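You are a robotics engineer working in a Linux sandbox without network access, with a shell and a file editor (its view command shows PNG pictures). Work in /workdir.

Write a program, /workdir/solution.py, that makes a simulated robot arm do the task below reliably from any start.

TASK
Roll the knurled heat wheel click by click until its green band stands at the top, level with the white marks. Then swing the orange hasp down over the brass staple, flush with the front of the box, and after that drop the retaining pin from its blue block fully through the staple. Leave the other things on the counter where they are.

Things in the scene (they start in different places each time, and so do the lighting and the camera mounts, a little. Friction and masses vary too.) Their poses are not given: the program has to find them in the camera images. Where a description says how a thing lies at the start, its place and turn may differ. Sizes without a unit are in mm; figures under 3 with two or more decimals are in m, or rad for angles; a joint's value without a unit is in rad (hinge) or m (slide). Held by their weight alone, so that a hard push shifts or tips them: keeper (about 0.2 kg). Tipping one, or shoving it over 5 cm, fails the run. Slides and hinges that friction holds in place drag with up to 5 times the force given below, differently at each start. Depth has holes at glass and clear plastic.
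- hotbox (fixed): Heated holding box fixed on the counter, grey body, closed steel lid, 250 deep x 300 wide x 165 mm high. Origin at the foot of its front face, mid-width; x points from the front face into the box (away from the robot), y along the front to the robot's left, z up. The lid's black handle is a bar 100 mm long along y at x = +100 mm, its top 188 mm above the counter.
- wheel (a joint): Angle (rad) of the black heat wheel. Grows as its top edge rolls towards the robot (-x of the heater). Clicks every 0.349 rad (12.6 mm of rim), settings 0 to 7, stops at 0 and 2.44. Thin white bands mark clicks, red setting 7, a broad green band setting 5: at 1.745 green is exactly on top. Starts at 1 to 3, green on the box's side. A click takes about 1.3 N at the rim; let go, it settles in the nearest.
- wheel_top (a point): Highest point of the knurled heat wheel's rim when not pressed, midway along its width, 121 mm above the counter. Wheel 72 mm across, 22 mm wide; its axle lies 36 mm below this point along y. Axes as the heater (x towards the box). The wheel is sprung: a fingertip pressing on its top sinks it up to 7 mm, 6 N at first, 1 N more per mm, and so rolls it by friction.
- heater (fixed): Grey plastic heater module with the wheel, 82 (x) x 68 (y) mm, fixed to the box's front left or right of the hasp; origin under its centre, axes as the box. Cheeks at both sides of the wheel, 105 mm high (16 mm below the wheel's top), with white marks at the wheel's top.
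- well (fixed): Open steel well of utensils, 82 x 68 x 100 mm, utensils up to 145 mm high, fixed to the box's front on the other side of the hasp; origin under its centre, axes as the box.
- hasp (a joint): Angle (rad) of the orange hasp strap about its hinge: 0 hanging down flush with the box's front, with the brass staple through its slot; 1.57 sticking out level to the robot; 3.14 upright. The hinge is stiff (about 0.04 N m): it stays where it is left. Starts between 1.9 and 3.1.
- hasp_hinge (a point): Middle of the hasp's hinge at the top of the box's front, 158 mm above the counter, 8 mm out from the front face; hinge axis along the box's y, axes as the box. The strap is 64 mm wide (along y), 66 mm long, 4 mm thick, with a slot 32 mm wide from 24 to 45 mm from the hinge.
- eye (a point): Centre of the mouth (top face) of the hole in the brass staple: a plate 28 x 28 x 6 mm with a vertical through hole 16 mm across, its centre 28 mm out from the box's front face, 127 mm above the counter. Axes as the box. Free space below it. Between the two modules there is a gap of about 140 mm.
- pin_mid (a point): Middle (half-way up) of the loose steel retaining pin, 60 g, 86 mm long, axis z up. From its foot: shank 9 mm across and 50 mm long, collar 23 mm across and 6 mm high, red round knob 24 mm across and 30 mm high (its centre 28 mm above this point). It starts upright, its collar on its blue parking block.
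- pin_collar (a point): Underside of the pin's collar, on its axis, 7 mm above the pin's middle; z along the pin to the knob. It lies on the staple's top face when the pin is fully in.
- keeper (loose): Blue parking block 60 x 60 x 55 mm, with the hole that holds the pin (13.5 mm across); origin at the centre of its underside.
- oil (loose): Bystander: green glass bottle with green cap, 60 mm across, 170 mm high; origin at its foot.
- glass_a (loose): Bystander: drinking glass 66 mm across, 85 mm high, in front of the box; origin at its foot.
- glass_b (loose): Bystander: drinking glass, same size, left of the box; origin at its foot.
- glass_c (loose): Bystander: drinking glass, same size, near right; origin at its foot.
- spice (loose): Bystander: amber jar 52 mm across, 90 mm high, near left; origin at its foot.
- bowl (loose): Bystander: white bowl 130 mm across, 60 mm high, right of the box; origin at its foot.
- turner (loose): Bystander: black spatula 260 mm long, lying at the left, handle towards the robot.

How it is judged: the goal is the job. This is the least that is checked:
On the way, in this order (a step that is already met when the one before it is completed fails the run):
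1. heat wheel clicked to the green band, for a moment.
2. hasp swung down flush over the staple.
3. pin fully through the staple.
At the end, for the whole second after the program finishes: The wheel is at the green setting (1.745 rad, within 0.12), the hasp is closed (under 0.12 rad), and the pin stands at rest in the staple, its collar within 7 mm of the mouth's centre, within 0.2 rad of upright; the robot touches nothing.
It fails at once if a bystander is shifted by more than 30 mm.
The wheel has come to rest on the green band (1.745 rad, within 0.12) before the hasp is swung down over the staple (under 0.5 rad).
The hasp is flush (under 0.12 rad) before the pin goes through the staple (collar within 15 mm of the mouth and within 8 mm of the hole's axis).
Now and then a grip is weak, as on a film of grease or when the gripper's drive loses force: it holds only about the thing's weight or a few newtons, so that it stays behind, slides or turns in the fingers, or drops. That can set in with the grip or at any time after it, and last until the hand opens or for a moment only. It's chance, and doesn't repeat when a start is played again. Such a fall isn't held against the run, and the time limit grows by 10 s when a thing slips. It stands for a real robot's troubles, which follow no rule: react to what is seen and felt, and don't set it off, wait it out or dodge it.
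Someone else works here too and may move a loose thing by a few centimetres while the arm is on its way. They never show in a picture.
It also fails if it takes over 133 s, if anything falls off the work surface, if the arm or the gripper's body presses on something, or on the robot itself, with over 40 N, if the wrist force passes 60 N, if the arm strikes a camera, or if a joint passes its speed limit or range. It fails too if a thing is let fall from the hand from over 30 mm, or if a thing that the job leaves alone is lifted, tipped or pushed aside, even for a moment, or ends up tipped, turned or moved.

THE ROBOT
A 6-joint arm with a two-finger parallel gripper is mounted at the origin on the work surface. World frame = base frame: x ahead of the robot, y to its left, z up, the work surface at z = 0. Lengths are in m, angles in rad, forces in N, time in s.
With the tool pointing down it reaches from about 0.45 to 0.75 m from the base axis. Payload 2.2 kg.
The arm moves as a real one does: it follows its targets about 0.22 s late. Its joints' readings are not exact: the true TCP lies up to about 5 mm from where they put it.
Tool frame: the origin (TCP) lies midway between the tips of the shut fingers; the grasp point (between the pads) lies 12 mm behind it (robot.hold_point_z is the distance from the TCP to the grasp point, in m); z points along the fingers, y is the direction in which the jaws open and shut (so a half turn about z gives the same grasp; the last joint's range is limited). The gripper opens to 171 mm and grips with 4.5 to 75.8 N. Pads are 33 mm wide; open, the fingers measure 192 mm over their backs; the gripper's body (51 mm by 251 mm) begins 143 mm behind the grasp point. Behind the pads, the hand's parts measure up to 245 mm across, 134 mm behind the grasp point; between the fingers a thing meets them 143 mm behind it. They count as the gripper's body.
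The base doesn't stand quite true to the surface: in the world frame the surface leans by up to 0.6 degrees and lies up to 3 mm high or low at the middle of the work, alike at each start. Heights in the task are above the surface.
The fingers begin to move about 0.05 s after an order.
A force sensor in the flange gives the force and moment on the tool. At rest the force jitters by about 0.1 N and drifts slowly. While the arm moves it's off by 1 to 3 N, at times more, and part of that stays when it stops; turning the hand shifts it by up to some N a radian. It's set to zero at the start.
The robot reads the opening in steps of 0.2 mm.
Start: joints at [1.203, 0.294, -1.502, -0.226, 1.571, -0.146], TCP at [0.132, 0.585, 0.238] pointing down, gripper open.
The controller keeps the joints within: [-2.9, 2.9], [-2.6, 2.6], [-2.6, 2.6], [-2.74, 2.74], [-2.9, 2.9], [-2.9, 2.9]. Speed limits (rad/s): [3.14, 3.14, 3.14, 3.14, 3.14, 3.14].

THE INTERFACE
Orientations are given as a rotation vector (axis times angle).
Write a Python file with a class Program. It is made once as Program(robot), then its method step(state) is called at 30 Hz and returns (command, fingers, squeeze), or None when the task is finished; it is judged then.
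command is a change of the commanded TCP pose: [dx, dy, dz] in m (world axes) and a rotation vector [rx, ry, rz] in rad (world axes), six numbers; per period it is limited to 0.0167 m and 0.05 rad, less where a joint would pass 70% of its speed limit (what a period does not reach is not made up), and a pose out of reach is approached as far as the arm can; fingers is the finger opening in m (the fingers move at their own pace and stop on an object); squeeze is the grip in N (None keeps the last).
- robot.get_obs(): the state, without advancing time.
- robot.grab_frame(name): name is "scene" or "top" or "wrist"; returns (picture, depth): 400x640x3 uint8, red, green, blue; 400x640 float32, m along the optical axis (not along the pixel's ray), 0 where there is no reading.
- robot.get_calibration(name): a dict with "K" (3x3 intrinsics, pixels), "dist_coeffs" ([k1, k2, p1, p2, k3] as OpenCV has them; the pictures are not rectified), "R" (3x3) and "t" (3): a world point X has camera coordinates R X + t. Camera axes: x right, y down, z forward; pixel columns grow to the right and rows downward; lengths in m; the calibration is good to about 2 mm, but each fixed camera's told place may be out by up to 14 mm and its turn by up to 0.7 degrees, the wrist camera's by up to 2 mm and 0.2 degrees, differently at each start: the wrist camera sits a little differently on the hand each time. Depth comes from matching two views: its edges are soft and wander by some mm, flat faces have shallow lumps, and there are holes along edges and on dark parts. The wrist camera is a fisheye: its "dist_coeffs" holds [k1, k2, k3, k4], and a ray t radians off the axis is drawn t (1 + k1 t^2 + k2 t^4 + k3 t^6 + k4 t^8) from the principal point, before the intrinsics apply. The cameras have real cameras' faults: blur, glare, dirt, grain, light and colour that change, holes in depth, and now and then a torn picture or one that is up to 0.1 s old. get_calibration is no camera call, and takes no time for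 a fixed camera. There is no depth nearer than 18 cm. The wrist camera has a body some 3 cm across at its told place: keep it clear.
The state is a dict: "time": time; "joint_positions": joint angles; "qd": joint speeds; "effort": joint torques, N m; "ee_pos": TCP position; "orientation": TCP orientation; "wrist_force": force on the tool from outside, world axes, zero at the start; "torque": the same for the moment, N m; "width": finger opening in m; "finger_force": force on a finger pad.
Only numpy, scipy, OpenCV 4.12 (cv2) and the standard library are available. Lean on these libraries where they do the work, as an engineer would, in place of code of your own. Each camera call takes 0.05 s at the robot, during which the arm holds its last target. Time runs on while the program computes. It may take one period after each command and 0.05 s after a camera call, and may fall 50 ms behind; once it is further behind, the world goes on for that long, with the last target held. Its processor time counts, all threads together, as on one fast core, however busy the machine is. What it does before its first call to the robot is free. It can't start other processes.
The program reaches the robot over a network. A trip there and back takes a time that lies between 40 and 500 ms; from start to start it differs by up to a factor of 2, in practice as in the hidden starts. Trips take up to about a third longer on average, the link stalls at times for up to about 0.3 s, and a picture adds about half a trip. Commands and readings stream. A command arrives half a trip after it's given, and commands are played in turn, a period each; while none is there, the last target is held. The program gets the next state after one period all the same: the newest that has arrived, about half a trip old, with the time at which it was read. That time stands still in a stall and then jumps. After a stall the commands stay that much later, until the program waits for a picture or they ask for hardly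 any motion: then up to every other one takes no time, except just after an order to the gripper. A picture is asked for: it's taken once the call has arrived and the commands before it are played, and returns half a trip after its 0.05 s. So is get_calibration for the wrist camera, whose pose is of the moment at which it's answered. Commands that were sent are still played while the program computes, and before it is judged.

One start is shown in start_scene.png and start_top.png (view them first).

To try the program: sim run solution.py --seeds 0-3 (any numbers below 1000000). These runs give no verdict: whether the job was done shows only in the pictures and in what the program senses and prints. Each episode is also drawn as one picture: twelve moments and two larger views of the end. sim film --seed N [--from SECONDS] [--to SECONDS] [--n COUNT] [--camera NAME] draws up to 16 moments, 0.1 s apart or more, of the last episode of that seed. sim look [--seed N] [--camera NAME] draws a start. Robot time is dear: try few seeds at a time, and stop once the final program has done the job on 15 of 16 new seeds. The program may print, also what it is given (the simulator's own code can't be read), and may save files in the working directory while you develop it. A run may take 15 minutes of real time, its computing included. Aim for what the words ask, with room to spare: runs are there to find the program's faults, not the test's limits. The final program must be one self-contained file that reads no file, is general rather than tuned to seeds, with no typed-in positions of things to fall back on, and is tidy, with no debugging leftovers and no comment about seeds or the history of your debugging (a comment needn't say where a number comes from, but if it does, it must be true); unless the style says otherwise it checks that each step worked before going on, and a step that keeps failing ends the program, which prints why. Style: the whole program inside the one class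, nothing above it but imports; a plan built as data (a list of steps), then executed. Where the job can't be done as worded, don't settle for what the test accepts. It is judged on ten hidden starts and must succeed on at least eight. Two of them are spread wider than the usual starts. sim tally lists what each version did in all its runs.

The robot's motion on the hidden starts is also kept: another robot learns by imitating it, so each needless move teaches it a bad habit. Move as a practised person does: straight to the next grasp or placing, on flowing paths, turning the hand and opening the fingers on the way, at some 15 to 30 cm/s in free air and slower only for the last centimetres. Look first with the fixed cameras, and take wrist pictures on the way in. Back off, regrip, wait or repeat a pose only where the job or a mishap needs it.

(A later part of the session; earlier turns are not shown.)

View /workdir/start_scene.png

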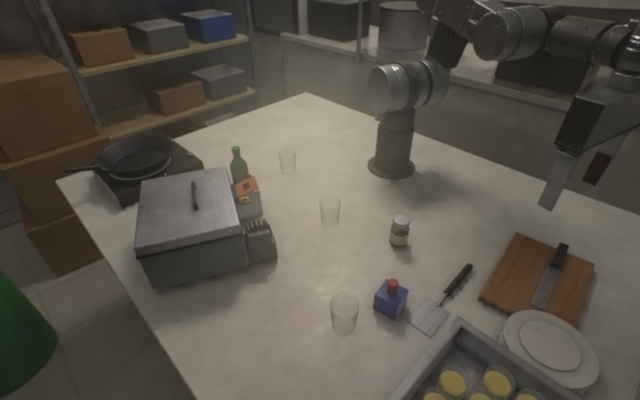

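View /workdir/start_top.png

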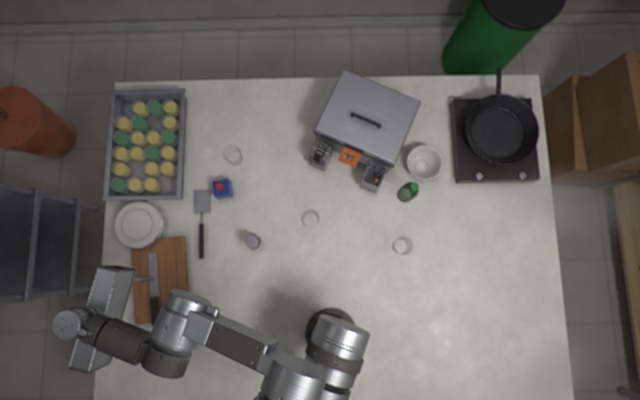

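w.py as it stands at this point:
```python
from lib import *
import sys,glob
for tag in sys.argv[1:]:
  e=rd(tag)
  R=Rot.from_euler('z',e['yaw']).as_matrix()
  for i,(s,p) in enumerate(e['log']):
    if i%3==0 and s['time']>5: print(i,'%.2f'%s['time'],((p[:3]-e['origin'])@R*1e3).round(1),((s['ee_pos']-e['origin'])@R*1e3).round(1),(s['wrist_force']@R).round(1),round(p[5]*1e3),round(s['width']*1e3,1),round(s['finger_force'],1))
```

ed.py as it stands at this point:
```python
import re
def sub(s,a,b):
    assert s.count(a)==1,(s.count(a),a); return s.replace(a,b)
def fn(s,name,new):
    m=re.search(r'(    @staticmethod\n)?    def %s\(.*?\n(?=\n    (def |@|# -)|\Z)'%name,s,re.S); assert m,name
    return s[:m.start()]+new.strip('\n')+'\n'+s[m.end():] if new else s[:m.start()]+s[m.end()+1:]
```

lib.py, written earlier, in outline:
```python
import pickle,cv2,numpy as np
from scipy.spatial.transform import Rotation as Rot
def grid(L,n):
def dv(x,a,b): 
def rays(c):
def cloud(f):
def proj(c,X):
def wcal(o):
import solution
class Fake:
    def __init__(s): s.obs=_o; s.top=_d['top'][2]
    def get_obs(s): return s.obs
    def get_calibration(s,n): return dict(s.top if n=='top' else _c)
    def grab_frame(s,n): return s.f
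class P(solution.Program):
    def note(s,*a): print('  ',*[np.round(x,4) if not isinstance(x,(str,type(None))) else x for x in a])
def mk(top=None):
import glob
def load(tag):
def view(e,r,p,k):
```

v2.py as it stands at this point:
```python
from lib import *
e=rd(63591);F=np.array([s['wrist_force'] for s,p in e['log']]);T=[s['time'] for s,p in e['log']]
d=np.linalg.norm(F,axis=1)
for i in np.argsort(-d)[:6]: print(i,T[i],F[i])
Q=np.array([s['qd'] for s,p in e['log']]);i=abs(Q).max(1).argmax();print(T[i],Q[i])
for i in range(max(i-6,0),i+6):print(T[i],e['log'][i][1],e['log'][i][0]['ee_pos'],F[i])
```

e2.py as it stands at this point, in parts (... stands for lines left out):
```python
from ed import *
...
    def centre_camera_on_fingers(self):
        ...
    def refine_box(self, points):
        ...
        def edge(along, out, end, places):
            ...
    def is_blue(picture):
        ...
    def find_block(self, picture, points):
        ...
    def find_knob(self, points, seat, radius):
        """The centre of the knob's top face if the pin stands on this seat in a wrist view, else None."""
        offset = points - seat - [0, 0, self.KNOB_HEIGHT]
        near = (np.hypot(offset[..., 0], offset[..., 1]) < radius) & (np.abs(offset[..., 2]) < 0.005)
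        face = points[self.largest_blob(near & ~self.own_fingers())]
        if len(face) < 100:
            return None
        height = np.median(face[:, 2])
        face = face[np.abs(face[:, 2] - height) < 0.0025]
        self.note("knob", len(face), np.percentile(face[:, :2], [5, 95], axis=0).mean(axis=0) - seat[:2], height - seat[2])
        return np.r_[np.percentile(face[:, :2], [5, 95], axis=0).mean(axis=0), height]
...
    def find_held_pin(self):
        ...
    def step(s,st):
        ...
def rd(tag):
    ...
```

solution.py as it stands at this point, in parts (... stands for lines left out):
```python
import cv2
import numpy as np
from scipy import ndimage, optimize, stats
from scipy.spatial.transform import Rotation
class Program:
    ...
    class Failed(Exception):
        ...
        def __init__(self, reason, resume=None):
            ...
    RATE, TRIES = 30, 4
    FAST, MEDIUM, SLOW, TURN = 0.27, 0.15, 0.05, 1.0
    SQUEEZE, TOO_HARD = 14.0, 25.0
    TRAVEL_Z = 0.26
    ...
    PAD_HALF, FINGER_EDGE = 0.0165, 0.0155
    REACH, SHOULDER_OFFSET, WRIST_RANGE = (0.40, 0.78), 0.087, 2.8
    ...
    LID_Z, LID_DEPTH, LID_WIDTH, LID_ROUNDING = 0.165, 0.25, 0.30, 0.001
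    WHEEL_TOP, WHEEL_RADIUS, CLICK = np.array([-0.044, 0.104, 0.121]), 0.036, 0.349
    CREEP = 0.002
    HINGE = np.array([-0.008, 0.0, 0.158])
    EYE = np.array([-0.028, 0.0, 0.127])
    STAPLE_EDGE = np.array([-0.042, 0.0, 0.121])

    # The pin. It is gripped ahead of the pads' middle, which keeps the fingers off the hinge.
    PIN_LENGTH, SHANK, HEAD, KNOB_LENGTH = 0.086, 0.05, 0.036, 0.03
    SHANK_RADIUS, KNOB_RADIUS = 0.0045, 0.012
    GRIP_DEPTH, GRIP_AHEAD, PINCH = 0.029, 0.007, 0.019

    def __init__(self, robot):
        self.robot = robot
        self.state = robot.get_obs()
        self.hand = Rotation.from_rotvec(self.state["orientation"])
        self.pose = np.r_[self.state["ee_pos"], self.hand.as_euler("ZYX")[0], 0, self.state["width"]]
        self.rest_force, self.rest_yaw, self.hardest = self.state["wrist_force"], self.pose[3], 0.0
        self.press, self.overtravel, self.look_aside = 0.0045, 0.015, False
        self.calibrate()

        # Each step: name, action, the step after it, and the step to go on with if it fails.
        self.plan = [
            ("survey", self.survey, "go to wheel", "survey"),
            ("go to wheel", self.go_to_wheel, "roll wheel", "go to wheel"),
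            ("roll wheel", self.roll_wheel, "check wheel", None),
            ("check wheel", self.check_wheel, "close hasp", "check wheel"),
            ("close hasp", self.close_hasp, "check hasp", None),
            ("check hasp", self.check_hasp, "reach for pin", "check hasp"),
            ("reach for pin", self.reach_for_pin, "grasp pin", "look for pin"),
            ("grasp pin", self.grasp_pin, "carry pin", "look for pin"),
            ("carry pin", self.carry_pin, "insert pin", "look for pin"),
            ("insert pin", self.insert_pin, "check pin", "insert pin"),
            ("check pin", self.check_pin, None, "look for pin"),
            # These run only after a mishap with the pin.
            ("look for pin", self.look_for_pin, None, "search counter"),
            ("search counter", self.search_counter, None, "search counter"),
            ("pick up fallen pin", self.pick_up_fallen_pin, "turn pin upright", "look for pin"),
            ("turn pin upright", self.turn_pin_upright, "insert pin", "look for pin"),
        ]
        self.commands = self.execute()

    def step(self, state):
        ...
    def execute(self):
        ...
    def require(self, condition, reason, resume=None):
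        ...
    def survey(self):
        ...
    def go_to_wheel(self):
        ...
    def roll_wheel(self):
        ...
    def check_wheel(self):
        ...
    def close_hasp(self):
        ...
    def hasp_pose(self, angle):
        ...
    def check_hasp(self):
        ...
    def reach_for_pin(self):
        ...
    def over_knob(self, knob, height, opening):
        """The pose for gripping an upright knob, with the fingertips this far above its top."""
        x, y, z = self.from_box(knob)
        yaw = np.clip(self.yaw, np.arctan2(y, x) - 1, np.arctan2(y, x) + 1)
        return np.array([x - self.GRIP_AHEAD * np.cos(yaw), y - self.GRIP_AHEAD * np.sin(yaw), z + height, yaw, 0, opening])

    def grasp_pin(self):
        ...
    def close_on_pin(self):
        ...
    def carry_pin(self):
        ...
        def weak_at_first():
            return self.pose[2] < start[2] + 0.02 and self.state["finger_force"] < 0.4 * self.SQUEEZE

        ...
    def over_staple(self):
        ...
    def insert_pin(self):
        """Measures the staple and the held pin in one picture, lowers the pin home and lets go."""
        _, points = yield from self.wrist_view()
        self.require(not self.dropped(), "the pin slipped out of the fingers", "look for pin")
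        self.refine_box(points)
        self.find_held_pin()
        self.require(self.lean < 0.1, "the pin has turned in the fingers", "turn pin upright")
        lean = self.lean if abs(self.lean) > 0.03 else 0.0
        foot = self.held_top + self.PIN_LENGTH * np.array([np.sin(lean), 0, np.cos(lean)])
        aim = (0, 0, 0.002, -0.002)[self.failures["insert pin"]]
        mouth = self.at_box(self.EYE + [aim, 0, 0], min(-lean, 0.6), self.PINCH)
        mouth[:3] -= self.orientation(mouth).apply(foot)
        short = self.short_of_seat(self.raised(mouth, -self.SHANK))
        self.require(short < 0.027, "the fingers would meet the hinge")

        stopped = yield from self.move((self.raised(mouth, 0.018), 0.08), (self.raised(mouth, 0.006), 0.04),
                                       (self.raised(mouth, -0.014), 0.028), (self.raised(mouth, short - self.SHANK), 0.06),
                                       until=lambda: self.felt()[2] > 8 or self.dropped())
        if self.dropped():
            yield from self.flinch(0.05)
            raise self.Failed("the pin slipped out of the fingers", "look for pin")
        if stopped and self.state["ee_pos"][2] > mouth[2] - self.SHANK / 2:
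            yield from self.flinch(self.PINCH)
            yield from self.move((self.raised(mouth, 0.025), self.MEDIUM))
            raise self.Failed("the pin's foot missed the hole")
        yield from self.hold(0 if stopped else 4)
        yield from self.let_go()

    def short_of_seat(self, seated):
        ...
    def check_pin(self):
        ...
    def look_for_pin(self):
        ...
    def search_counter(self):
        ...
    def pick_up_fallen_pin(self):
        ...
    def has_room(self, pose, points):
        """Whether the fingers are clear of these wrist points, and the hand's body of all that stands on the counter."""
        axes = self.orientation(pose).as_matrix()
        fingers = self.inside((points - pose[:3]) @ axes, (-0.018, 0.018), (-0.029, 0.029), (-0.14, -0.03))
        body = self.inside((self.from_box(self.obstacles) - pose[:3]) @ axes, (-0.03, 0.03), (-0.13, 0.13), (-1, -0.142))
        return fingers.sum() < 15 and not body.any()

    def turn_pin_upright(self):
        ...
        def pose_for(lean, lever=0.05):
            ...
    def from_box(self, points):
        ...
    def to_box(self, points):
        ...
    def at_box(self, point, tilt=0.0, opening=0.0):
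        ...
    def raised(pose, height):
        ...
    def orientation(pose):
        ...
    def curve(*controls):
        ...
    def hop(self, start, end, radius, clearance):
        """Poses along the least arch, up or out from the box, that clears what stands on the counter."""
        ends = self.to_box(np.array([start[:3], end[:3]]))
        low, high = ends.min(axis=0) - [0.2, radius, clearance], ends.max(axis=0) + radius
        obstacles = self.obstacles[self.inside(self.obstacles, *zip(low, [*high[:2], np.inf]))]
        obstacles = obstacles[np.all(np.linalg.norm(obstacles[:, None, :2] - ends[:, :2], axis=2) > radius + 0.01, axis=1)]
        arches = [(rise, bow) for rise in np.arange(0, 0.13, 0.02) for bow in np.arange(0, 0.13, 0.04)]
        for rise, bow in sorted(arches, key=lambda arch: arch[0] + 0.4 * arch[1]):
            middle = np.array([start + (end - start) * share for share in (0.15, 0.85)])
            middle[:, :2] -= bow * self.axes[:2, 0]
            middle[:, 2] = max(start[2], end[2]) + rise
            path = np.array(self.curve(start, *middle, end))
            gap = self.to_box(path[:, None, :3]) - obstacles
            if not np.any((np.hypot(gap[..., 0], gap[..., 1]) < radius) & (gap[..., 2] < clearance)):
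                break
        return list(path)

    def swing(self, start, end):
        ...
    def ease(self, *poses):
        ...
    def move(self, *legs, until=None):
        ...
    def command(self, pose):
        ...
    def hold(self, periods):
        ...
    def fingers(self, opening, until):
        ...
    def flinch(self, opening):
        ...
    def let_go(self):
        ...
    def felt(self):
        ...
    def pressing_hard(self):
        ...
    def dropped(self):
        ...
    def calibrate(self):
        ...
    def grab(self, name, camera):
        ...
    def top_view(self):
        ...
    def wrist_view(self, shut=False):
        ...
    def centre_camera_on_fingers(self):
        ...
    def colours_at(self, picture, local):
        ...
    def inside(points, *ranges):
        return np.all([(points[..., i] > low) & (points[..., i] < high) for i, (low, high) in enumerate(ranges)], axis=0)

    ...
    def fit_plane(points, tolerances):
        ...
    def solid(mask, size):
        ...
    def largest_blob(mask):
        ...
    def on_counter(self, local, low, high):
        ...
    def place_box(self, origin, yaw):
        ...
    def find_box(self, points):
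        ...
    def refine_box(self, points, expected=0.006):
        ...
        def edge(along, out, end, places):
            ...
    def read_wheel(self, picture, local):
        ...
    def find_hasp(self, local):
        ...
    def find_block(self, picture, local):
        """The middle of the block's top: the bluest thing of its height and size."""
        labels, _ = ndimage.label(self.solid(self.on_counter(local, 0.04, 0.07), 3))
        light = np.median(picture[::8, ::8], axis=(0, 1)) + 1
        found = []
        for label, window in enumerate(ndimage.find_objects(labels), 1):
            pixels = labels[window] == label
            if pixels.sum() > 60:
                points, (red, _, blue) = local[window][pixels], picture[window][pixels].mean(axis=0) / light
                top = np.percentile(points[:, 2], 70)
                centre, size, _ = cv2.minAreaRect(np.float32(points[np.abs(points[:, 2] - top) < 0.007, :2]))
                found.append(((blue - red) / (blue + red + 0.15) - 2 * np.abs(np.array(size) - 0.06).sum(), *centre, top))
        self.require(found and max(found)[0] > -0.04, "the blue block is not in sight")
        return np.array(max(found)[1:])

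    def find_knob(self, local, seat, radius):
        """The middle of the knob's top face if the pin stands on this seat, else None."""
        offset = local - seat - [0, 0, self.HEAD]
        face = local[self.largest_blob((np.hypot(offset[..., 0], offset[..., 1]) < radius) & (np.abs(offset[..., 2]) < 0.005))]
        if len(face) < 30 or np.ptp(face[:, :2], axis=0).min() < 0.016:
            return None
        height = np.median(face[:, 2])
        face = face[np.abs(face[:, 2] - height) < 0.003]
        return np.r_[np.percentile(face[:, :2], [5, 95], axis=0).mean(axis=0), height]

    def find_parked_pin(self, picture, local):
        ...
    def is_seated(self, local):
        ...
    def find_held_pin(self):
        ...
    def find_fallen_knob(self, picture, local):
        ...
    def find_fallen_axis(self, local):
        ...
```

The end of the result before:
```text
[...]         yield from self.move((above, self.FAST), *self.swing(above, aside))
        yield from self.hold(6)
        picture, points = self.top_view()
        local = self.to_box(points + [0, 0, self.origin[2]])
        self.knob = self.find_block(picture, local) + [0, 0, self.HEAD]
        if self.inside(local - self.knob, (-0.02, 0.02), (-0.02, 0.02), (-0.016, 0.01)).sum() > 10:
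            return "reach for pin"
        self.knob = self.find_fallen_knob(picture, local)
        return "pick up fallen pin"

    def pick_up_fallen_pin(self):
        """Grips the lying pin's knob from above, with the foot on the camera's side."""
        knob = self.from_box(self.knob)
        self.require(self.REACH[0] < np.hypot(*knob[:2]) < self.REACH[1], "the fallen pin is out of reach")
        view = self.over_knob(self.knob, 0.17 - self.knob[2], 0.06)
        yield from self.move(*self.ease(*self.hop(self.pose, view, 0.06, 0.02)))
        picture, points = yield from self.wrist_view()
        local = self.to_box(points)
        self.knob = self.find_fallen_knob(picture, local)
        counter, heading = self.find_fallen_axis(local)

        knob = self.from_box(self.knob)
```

```bash
cd /workdir; python3 w.py 60080 | awk '($2>18.2 && $2<22.3)'
```

```text
438 18.28 [  89.1 -223.3   58.9] [  88.3 -223.1   63.7] [ 2.  -2.9 -0.6] 19 47.1 0.0
441 18.35 [  89.1 -223.3   58.9] [  88.1 -223.    60.9] [ 2.2 -3.2 -0.2] 19 47.1 0.0
444 18.49 [  89.1 -223.3   58.9] [  89.  -223.2   59.5] [ 2.3 -3.1  0.5] 19 38.2 0.0
447 18.59 [  89.1 -223.3   58.9] [  89.1 -223.1   59.2] [ 1.9 -3.1  0.6] 19 26.1 0.0
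450 18.69 [  89.1 -223.3   59.1] [  89.3 -223.1   59.1] [ 1.8 -3.1  2. ] 19 23.5 14.0
453 18.80 [  89.1 -223.3   61.3] [  89.4 -223.1   59.1] [ 1.4 -2.8  3. ] 19 23.5 14.0
456 18.88 [  89.1 -223.3   64.8] [  89.5 -223.1   59.1] [ 1.3 -2.9  4.2] 19 23.5 2.0
459 18.98 [  89.1 -223.3   62.9] [  89.5 -223.1   59.1] [ 0.7 -3.2  5.7] 19 23.5 2.0
462 19.09 [  89.1 -223.3   59.6] [  89.5 -223.1   59.1] [ 0.8 -2.9  6.1] 19 23.5 14.0
465 19.18 [  89.1 -223.3   58.9] [  89.5 -223.1   59.1] [ 0.5 -2.9  6.7] 19 23.5 14.0
468 19.26 [  89.1 -223.3   58.9] [  89.2 -223.1   59.1] [ 3.5 -3.5  3.2] 50 23.5 14.0
471 19.40 [  89.1 -223.3   58.9] [  86.9 -222.7   59.8] [ 2.5 -2.5 -0.4] 50 23.5 14.0
474 19.49 [  89.1 -223.3   58.9] [  87.9 -223.    61. ] [ 2.9 -2.8  0.1] 50 23.5 14.0
477 19.58 [  89.1 -223.3   58.9] [  88.3 -222.9   60.6] [ 2.  -2.9 -0.5] 50 23.5 14.0
480 19.68 [  89.1 -223.3   58.9] [  89.  -223.1   59.9] [ 2.1 -3.2  0.7] 50 27.0 0.0
483 19.77 [  89.1 -223.3   58.9] [  89.1 -223.1   59.1] [ 2.2 -3.1  0.3] 49 37.5 0.0
486 19.90 [  89.1 -223.3   58.9] [  89.  -223.1   58.6] [ 2.1 -2.8  0.5] 47 48.9 0.0
489 19.98 [  89.1 -223.3   58.9] [  88.9 -223.1   58.5] [ 2.3 -3.2  0.7] 47 49.9 0.0
492 20.10 [  89.1 -223.3   58.9] [  88.8 -223.1   58.3] [ 2.2 -2.8  0.3] 19 50.1 0.0
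495 20.20 [  89.1 -223.3   58.9] [  88.8 -223.1   58.2] [ 2.3 -3.   0.3] 19 49.4 0.0
498 20.27 [  89.1 -223.3   58.9] [  88.8 -223.1   58.2] [ 2.4 -3.   0.4] 19 48.2 0.0
501 20.38 [  89.1 -223.3   58.9] [  88.8 -223.1   58.2] [ 2.5 -2.9  0.3] 19 47.1 0.0
504 20.48 [  89.1 -223.3   58.9] [  88.7 -223.1   58.1] [ 2.4 -2.9  0.4] 19 45.7 0.0
507 20.58 [  89.1 -223.3   58.9] [  88.7 -223.1   58.1] [ 2.3 -3.1  0.5] 19 35.2 0.0
510 20.70 [  89.1 -223.3   58.9] [  88.7 -223.1   58.1] [ 2.1 -2.8  0.6] 19 23.5 14.0
513 20.79 [  89.1 -223.3   59.4] [  88.7 -223.1   58.1] [ 2.3 -2.8  0.7] 19 23.5 14.0
516 20.88 [  89.1 -223.3   62.8] [  88.7 -223.1   58.1] [ 2.2 -3.   0.6] 19 23.5 14.0
519 20.99 [  89.1 -223.3   70.8] [  88.7 -223.1   58.1] [ 2.5 -2.9  0.6] 19 23.8 6.6
522 21.09 [  89.1 -223.3   84.5] [  88.7 -223.1   58.1] [ 2.5 -3.1  0.5] 19 23.8 6.5
525 21.20 [  89.1 -223.3  103.1] [  88.7 -223.1   58.1] [ 2.5 -2.9  0.7] 19 23.8 6.5
528 21.30 [  89.1 -223.3  123.1] [  88.7 -223.1   58.1] [ 2.8 -3.1  0.7] 19 23.8 6.5
531 21.37 [  89.  -223.2  143. ] [  87.8 -223.    58.2] [ 2.1 -3.8 -0.6] 19 23.8 6.5
534 21.50 [  84.9 -222.   160.9] [  86.7 -222.8   63.7] [ 1.8 -2.8 -2.1] 19 23.8 6.5
537 21.59 [  70.  -217.2  173. ] [  87.7 -223.    73.9] [ 2.3 -2.7 -1.7] 19 23.8 6.5
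540 21.69 [  47.2 -208.1  180.2] [  88.3 -223.1   88.7] [ 2.8 -4.2 -0.3] 19 21.9 0.0
543 21.77 [  47.2 -208.1  182.1] [  88.9 -223.2  103.6] [ 2.3 -3.1 -1.3] 25 19.6 0.0
546 21.88 [  47.2 -208.1  189.2] [  89.3 -223.3  122.7] [ 2.5 -3.8 -0.6] 48 19.1 0.0
549 21.99 [  47.2 -208.1  194.8] [  87.3 -223.   144.7] [ 4.9 -3.2  0.7] 66 19.1 0.0
552 22.10 [  47.2 -208.1  196.1] [  78.5 -220.3  162.2] [ 4.3 -4.2  0.9] 70 19.1 0.0
555 22.20 [  47.2 -208.1  196.1] [  64.5 -214.4  173.9] [ 1.7 -3.2  0.8] 70 21.0 0.0
558 22.29 [  47.2 -208.1  196.1] [  55.8 -211.2  180.3] [ 2.1 -2.2  1.6] 70 29.6 0.0
```

```bash
cd /workdir; cat > e12.py <<'E'
from ed import *
s=open('solution.py').read()
s=sub(s,"< 0.4 * self.SQUEEZE","< 0.7 * self.SQUEEZE")
s=sub(s,"""        return np.array([x - self.GRIP_AHEAD * np.cos(yaw), y - self.GRIP_AHEAD * np.sin(yaw), z + height, yaw, 0, opening])""",
"""        x, y = x - self.GRIP_AHEAD * np.cos(yaw), y - self.GRIP_AHEAD * np.sin(yaw)
        return np.array([x, y, z + height, yaw, 0, opening])""")
s=sub(s,"""        stopped = yield from self.move((self.raised(mouth, 0.018), 0.08), (self.raised(mouth, 0.006), 0.04),
                                       (self.raised(mouth, -0.014), 0.028), (self.raised(mouth, short - self.SHANK), 0.06),
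""","""        descent = [(0.018, 0.08), (0.006, 0.04), (-0.014, 0.028), (short - self.SHANK, 0.06)]
        stopped = yield from self.move(*[(self.raised(mouth, height), speed) for height, speed in descent],
""")
s=sub(s,"""            return "grasp pin" if np.linalg.norm(self.from_box(self.knob)[:2] - self.pose[:2]) < 0.06 else "reach for pin\"""",
"""            below = np.linalg.norm(self.from_box(self.knob)[:2] - self.pose[:2]) < 0.06
            return "grasp pin" if below else "reach for pin\"""")
s=sub(s,"Whether the fingers are clear of these wrist points, and the hand's body of all that stands on the counter.","Whether the fingers are clear of these wrist points, and the hand's body of the obstacles.")
s=sub(s,"""        body = self.inside((self.from_box(self.obstacles) - pose[:3]) @ axes, (-0.03""","""        obstacles = (self.from_box(self.obstacles) - pose[:3]) @ axes
        body = self.inside(obstacles, (-0.03""")
s=sub(s,"""        obstacles = obstacles[np.all(np.linalg.norm(obstacles[:, None, :2] - ends[:, :2], axis=2) > radius + 0.01, axis=1)]""",
"""        to_ends = np.linalg.norm(obstacles[:, None, :2] - ends[:, :2], axis=2).min(axis=1)
        obstacles = obstacles[to_ends > radius + 0.01]""")
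s=sub(s,"""        return np.all([(points[..., i] > low) & (points[..., i] < high) for i, (low, high) in enumerate(ranges)], axis=0)""",
"""        within = [(points[..., i] > low) & (points[..., i] < high) for i, (low, high) in enumerate(ranges)]
        return np.all(within, axis=0)""")
s=sub(s,"""                found.append(((blue - red) / (blue + red + 0.15) - 2 * np.abs(np.array(size) - 0.06).sum(), *centre, top))""",
"""                misfit = np.abs(np.array(size) - self.BLOCK_SIDE).sum()
                found.append(((blue - red) / (blue + red + 0.15) - 2 * misfit, *centre, top))""")
s=sub(s,"SHANK_RADIUS, KNOB_RADIUS = 0.0045, 0.012","SHANK_RADIUS, KNOB_RADIUS, BLOCK_SIDE = 0.0045, 0.012, 0.06")
s=sub(s,"""        face = local[self.largest_blob((np.hypot(offset[..., 0], offset[..., 1]) < radius) & (np.abs(offset[..., 2]) < 0.005))]""",
"""        near = (np.hypot(offset[..., 0], offset[..., 1]) < radius) & (np.abs(offset[..., 2]) < 0.005)
        face = local[self.largest_blob(near)]""")
s=sub(s,"the fingers would meet the hinge","the pin sits too awkwardly in the fingers to be lowered home")
s=sub(s,"self.press, self.overtravel, self.look_aside = 0.0045, 0.015, False","# How deep to press the wheel (m) and how far past flush to push the hasp (rad); retries adjust both.\n        self.press, self.overtravel, self.look_aside = 0.0045, 0.015, False")
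open('solution.py','w').write(s)
E
python3 e12.py; awk 'length>120{print FNR": "length}' solution.py; sim run solution.py --seeds 100-103
```

```text
seed 100: ran (30.9 s, 1.74 s of it while the program computed)
  peaks (forces smoothed over 0.04 s; joint_speed as a share of its limit): {'wrist_N': 11.35, 'joint_speed': 0.27}
  printed:
    Done: wheel on green, hasp at -0.00 rad, pin seated.
seed 101: ran (32.97 s, 2.06 s of it while the program computed)
  peaks (forces smoothed over 0.04 s; joint_speed as a share of its limit): {'wrist_N': 8.75, 'joint_speed': 0.33}
  printed:
    Done: wheel on green, hasp at 0.04 rad, pin seated.
seed 102: ran (30.93 s, 1.97 s of it while the program computed)
  peaks (forces smoothed over 0.04 s; joint_speed as a share of its limit): {'wrist_N': 11.1, 'joint_speed': 0.29}
  printed:
    Done: wheel on green, hasp at 0.03 rad, pin seated.
seed 103: ran (30.05 s, 2.08 s of it while the program computed)
  peaks (forces smoothed over 0.04 s; joint_speed as a share of its limit): {'wrist_N': 12.76, 'joint_speed': 0.3}
  printed:
    Done: wheel on green, hasp at -0.00 rad, pin seated.
seed 100 drawn, picture: /workdir/pics/film_37_100.png
seed 101 drawn, picture: /workdir/pics/film_37_101.png
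seed 102 drawn, picture: /workdir/pics/film_37_102.png
seed 103 drawn, picture: /workdir/pics/film_37_103.png
4 run
```

View /workdir/pics/film_37_101.png

```bash
cd /workdir; sim run solution.py --seeds 104-109 | grep -v drawn
```

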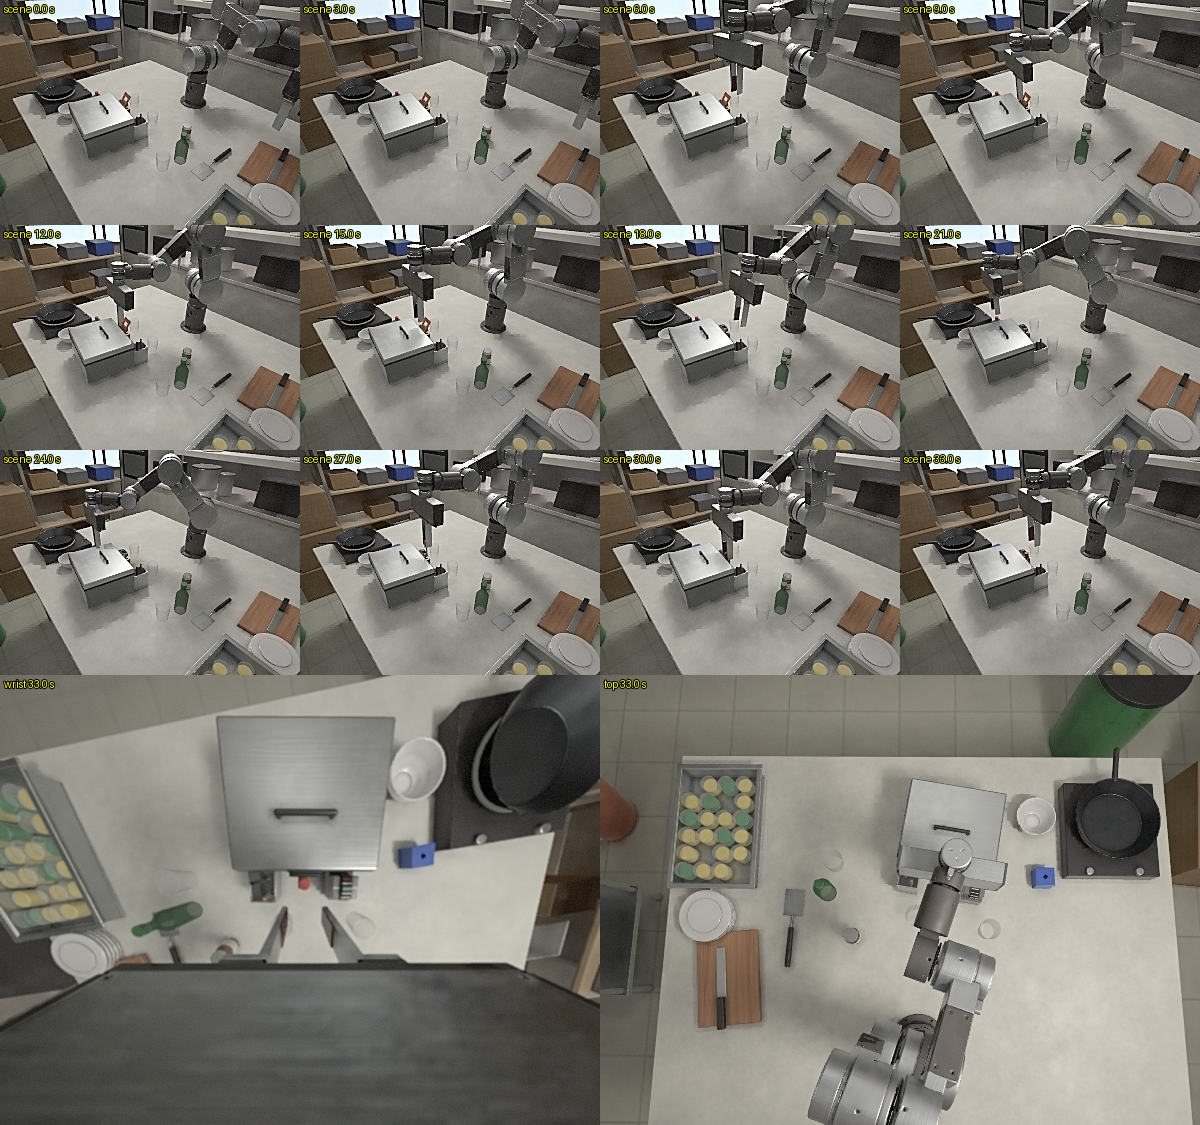

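```text
seed 104: ran (29.92 s, 1.4 s of it while the program computed)
  peaks (forces smoothed over 0.04 s; joint_speed as a share of its limit): {'wrist_N': 18.02, 'joint_speed': 0.31}
  printed:
    Done: wheel on green, hasp at 0.00 rad, pin seated.
seed 105: ran (30.83 s, 1.3 s of it while the program computed)
  peaks (forces smoothed over 0.04 s; joint_speed as a share of its limit): {'wrist_N': 9.05, 'joint_speed': 0.34}
  printed:
    Done: wheel on green, hasp at 0.06 rad, pin seated.
seed 106: ran (31.43 s, 1.63 s of it while the program computed)
  peaks (forces smoothed over 0.04 s; joint_speed as a share of its limit): {'wrist_N': 9.35, 'joint_speed': 0.34}
  printed:
    Done: wheel on green, hasp at 0.03 rad, pin seated.
seed 107: ran (29.64 s, 1.22 s of it while the program computed)
  peaks (forces smoothed over 0.04 s; joint_speed as a share of its limit): {'wrist_N': 9.04, 'joint_speed': 0.3}
  printed:
    Done: wheel on green, hasp at 0.03 rad, pin seated.
seed 108: ran (31.64 s, 0.91 s of it while the program computed)
  peaks (forces smoothed over 0.04 s; joint_speed as a share of its limit): {'wrist_N': 9.71, 'joint_speed': 0.31}
  printed:
    Done: wheel on green, hasp at 0.02 rad, pin seated.
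seed 109: ran (29.86 s, 0.72 s of it while the program computed)
  peaks (forces smoothed over 0.04 s; joint_speed as a share of its limit): {'wrist_N': 25.23, 'joint_speed': 0.33}
  printed:
    Done: wheel on green, hasp at -0.01 rad, pin seated.
6 run
```

```bash
cd /workdir; cat > v2.py <<'E'
from lib import *
import cProfile,pstats,time
cv2.setNumThreads(1)
e=rd(60080)
def T(n,f):
    t=time.process_time();x=f();print(n,round(time.process_time()-t,3));return x
pr=cProfile.Profile();pr.enable()
r,p=T('init',lambda:mk(e['cal']['top']))
r.f=e['fr'][0]['im'],e['fr'][0]['d'];T('survey',lambda:list(p.survey()))
pic,pts=T('view',lambda:view(e,r,p,1));T('refine',lambda:p.refine_box(pts,.05));l=T('tobox',lambda:p.to_box(pts));T('wheel',lambda:p.read_wheel(pic,l));T('hasp',lambda:p.find_hasp(l))
pic,pts=view(e,r,p,4);T('parked',lambda:p.find_parked_pin(pic,p.to_box(pts)))
T('hop',lambda:p.hop(p.raised(p.pose,.04),p.over_staple(),.03,.077))
pr.disable();pstats.Stats(pr).sort_stats('tottime').print_stats(14)
E
OMP_NUM_THREADS=1 OPENBLAS_NUM_THREADS=1 python3 v2.py | cut -c1-170; python3 v2.py | head -9
```

```text
init 0.034
survey 0.758
view 0.352
refine 0.426
tobox 0.004
wheel 0.012
hasp 0.336
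parked 0.49
hop 0.017
         9686 function calls (9617 primitive calls) in 2.962 seconds

   Ordered by: internal time
   List reduced from 479 to 14 due to restriction <14>

   ncalls  tottime  percall  cumtime  percall filename:lineno(function)
        3    1.038    0.346    1.038    0.346 /workdir/solution.py:515(grab)
        1    0.512    0.512    0.515    0.515 /workdir/solution.py:688(find_knob)
       24    0.440    0.018    0.440    0.018 /workdir/solution.py:396(to_box)
        1    0.339    0.339    0.343    0.343 /workdir/solution.py:663(find_hasp)
       16    0.338    0.021    0.703    0.044 /workdir/solution.py:531(wrist_view)
       14    0.057    0.004    0.066    0.005 /workdir/solution.py:564(inside)
        2    0.055    0.028    0.055    0.028 {resize}
        8    0.018    0.002    0.018    0.002 {morphologyEx}
        2    0.017    0.008    0.017    0.008 /workdir/solution.py:590(on_counter)
        1    0.011    0.011    0.011    0.011 {built-in method scipy.ndimage._nd_image.binary_erosion2}
        1    0.011    0.011    0.723    0.723 /workdir/solution.py:522(top_view)
        1    0.009    0.009    0.018    0.018 /workdir/solution.py:417(hop)
      407    0.009    0.000    0.009    0.000 {method 'reduce' of 'numpy.ufunc' objects}


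init 0.73
survey 1.04
view 0.403
refine 0.157
tobox 0.004
wheel 0.017
hasp 0.402
parked 0.535
hop 0.022
```

```bash
cd /workdir; sim run solution.py --seeds 110-115 | grep -v drawn; python3 - <<'E'
from lib import *
L=[]
for s in range(100,116):
    im=cv2.imread(sorted(glob.glob(f'pics/film_*_{s}.png'))[-1]);c=cv2.resize(im[845:925,225:385],None,fx=3,fy=3,interpolation=cv2.INTER_CUBIC);cv2.putText(c,str(s),(5,20),0,.7,(0,255,255),2);L.append(c)
cv2.imwrite('a.png',grid(L,4))
L=[cv2.resize(cv2.imread(sorted(glob.glob(f'pics/film_*_{s}.png'))[-1])[735:1015,660:1180],None,fx=.9,fy=.9) for s in range(100,116)]
cv2.imwrite('b.png',grid(L,4))
E
sim tally
```

View /workdir/a.png

View /workdir/b.png

```text
seed 110: ran (28.73 s, 1.6 s of it while the program computed)
  peaks (forces smoothed over 0.04 s; joint_speed as a share of its limit): {'wrist_N': 24.88, 'joint_speed': 0.3}
  printed:
    Done: wheel on green, hasp at -0.00 rad, pin seated.
seed 111: ran (30.87 s, 1.58 s of it while the program computed)
  peaks (forces smoothed over 0.04 s; joint_speed as a share of its limit): {'wrist_N': 24.18, 'joint_speed': 0.29}
  printed:
    Done: wheel on green, hasp at -0.01 rad, pin seated.
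seed 112: ran (29.27 s, 1.41 s of it while the program computed)
  peaks (forces smoothed over 0.04 s; joint_speed as a share of its limit): {'wrist_N': 15.11, 'joint_speed': 0.3}
  printed:
    Done: wheel on green, hasp at -0.00 rad, pin seated.
seed 113: ran (30.33 s, 1.27 s of it while the program computed)
  peaks (forces smoothed over 0.04 s; joint_speed as a share of its limit): {'wrist_N': 9.35, 'joint_speed': 0.33}
  printed:
    Done: wheel on green, hasp at 0.02 rad, pin seated.
seed 114: ran (29.18 s, 0.43 s of it while the program computed)
  peaks (forces smoothed over 0.04 s; joint_speed as a share of its limit): {'wrist_N': 9.54, 'joint_speed': 0.26}
  printed:
    Done: wheel on green, hasp at 0.02 rad, pin seated.
seed 115: ran (31.51 s, 1.25 s of it while the program computed)
  peaks (forces smoothed over 0.04 s; joint_speed as a share of its limit): {'wrist_N': 10.48, 'joint_speed': 0.3}
  printed:
    Done: wheel on green, hasp at 0.02 rad, pin seated.
6 run
versions 1-2: 10 runs
version 3, dev.py: 1 runs, on seeds 1; peak wrist force 8 N, highest fall 0 mm, largest shift of a thing to be left alone 1 mm
version 4, dev.py: 4 runs, on seeds 2-5; peak wrist force 62 N, highest fall 0 mm, largest shift of a thing to be left alone 2 mm
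version 5, dev.py: 4 runs, on seeds 5-8; peak wrist force 20 N, highest fall 0 mm, largest shift of a thing to be left alone 3 mm
version 6, dev.py: 4 runs, on seeds 9-12; peak wrist force 10 N, highest fall 0 mm, largest shift of a thing to be left alone 2 mm
version 7, drop.py: 2 runs, on seeds 11-12; peak wrist force 64 N, highest fall 44 mm, largest shift of a thing to be left alone 13 mm
version 8, drop.py: 2 runs, on seeds 8,11; peak wrist force 9 N, highest fall 60 mm, largest shift of a thing to be left alone 3 mm
version 9, drop.py: 2 runs, on seeds 8,11; peak wrist force 10 N, highest fall 44 mm, largest shift of a thing to be left alone 3 mm
version 10, drop.py: 1 runs, on seeds 13; peak wrist force 6 N, highest fall 0 mm, largest shift of a thing to be left alone 0 mm
version 11, drop.py: 1 runs, on seeds 13; peak wrist force 51 N, highest fall 0 mm, largest shift of a thing to be left alone 1 mm
version 12, drop.py: 1 runs, on seeds 14; peak wrist force 27 N, highest fall 1 mm, largest shift of a thing to be left alone 1 mm
version 13, drop.py: 1 runs, on seeds 15; peak wrist force 8 N, highest fall 0 mm, largest shift of a thing to be left alone 4 mm
version 14, solution.py as it stands: 16 runs, on seeds 100-115; peak wrist force 25 N, highest fall 1 mm, largest shift of a thing to be left alone 2 mm
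```

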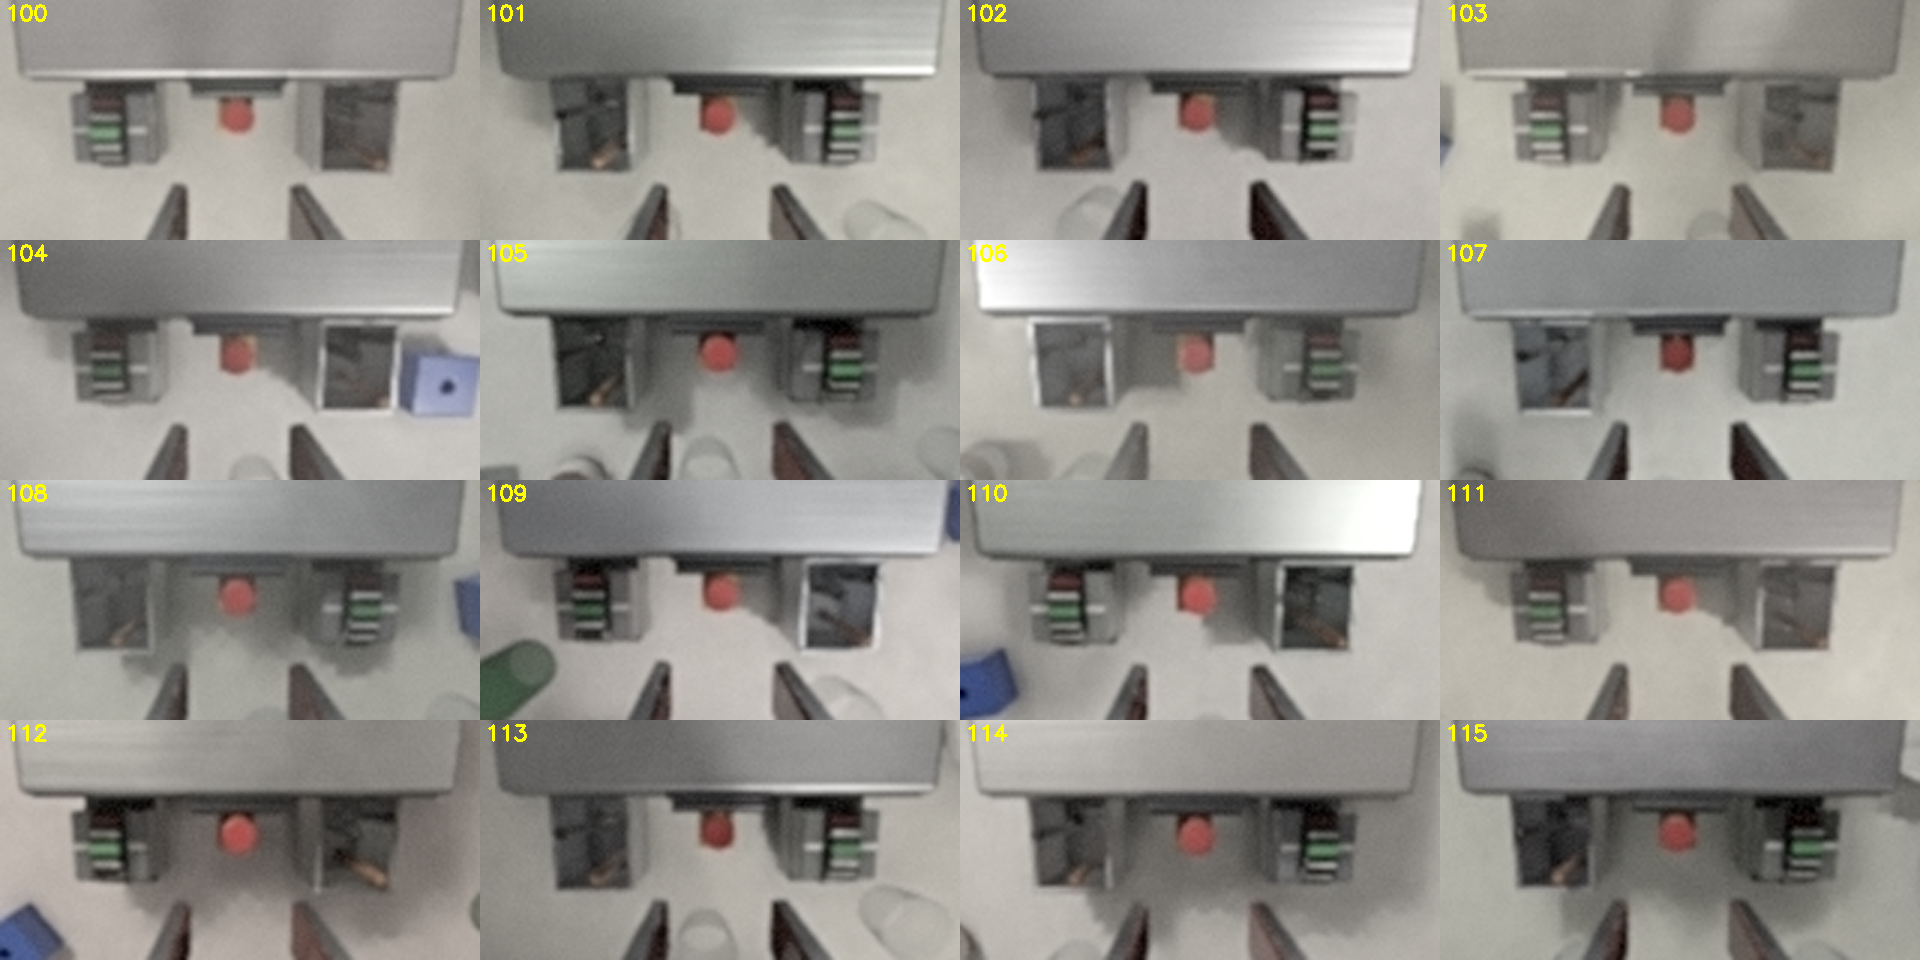

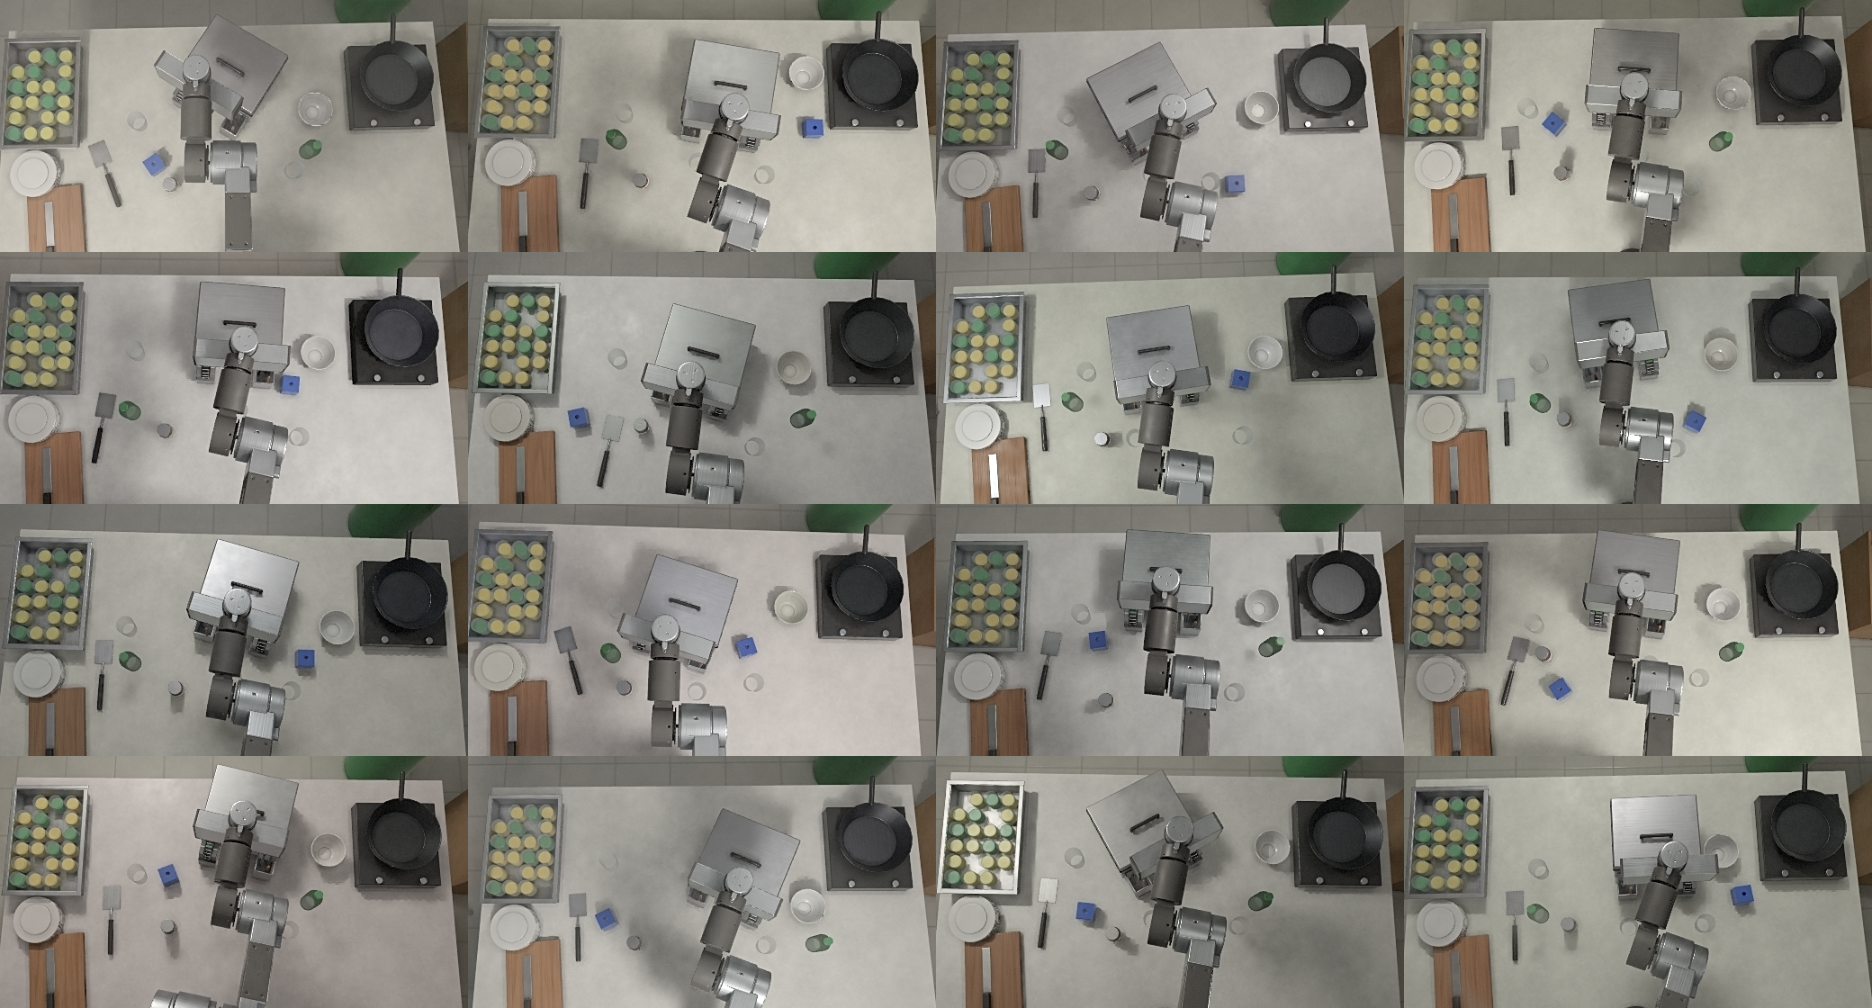

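```bash
cd /workdir; grep -nE "note\(|seed|open\(|pickle|TEST" solution.py; head -7 solution.py; wc -l solution.py
```

```text
import cv2
import numpy as np
from scipy import ndimage, optimize, stats
from scipy.spatial.transform import Rotation


class Program:
744 solution.py
```

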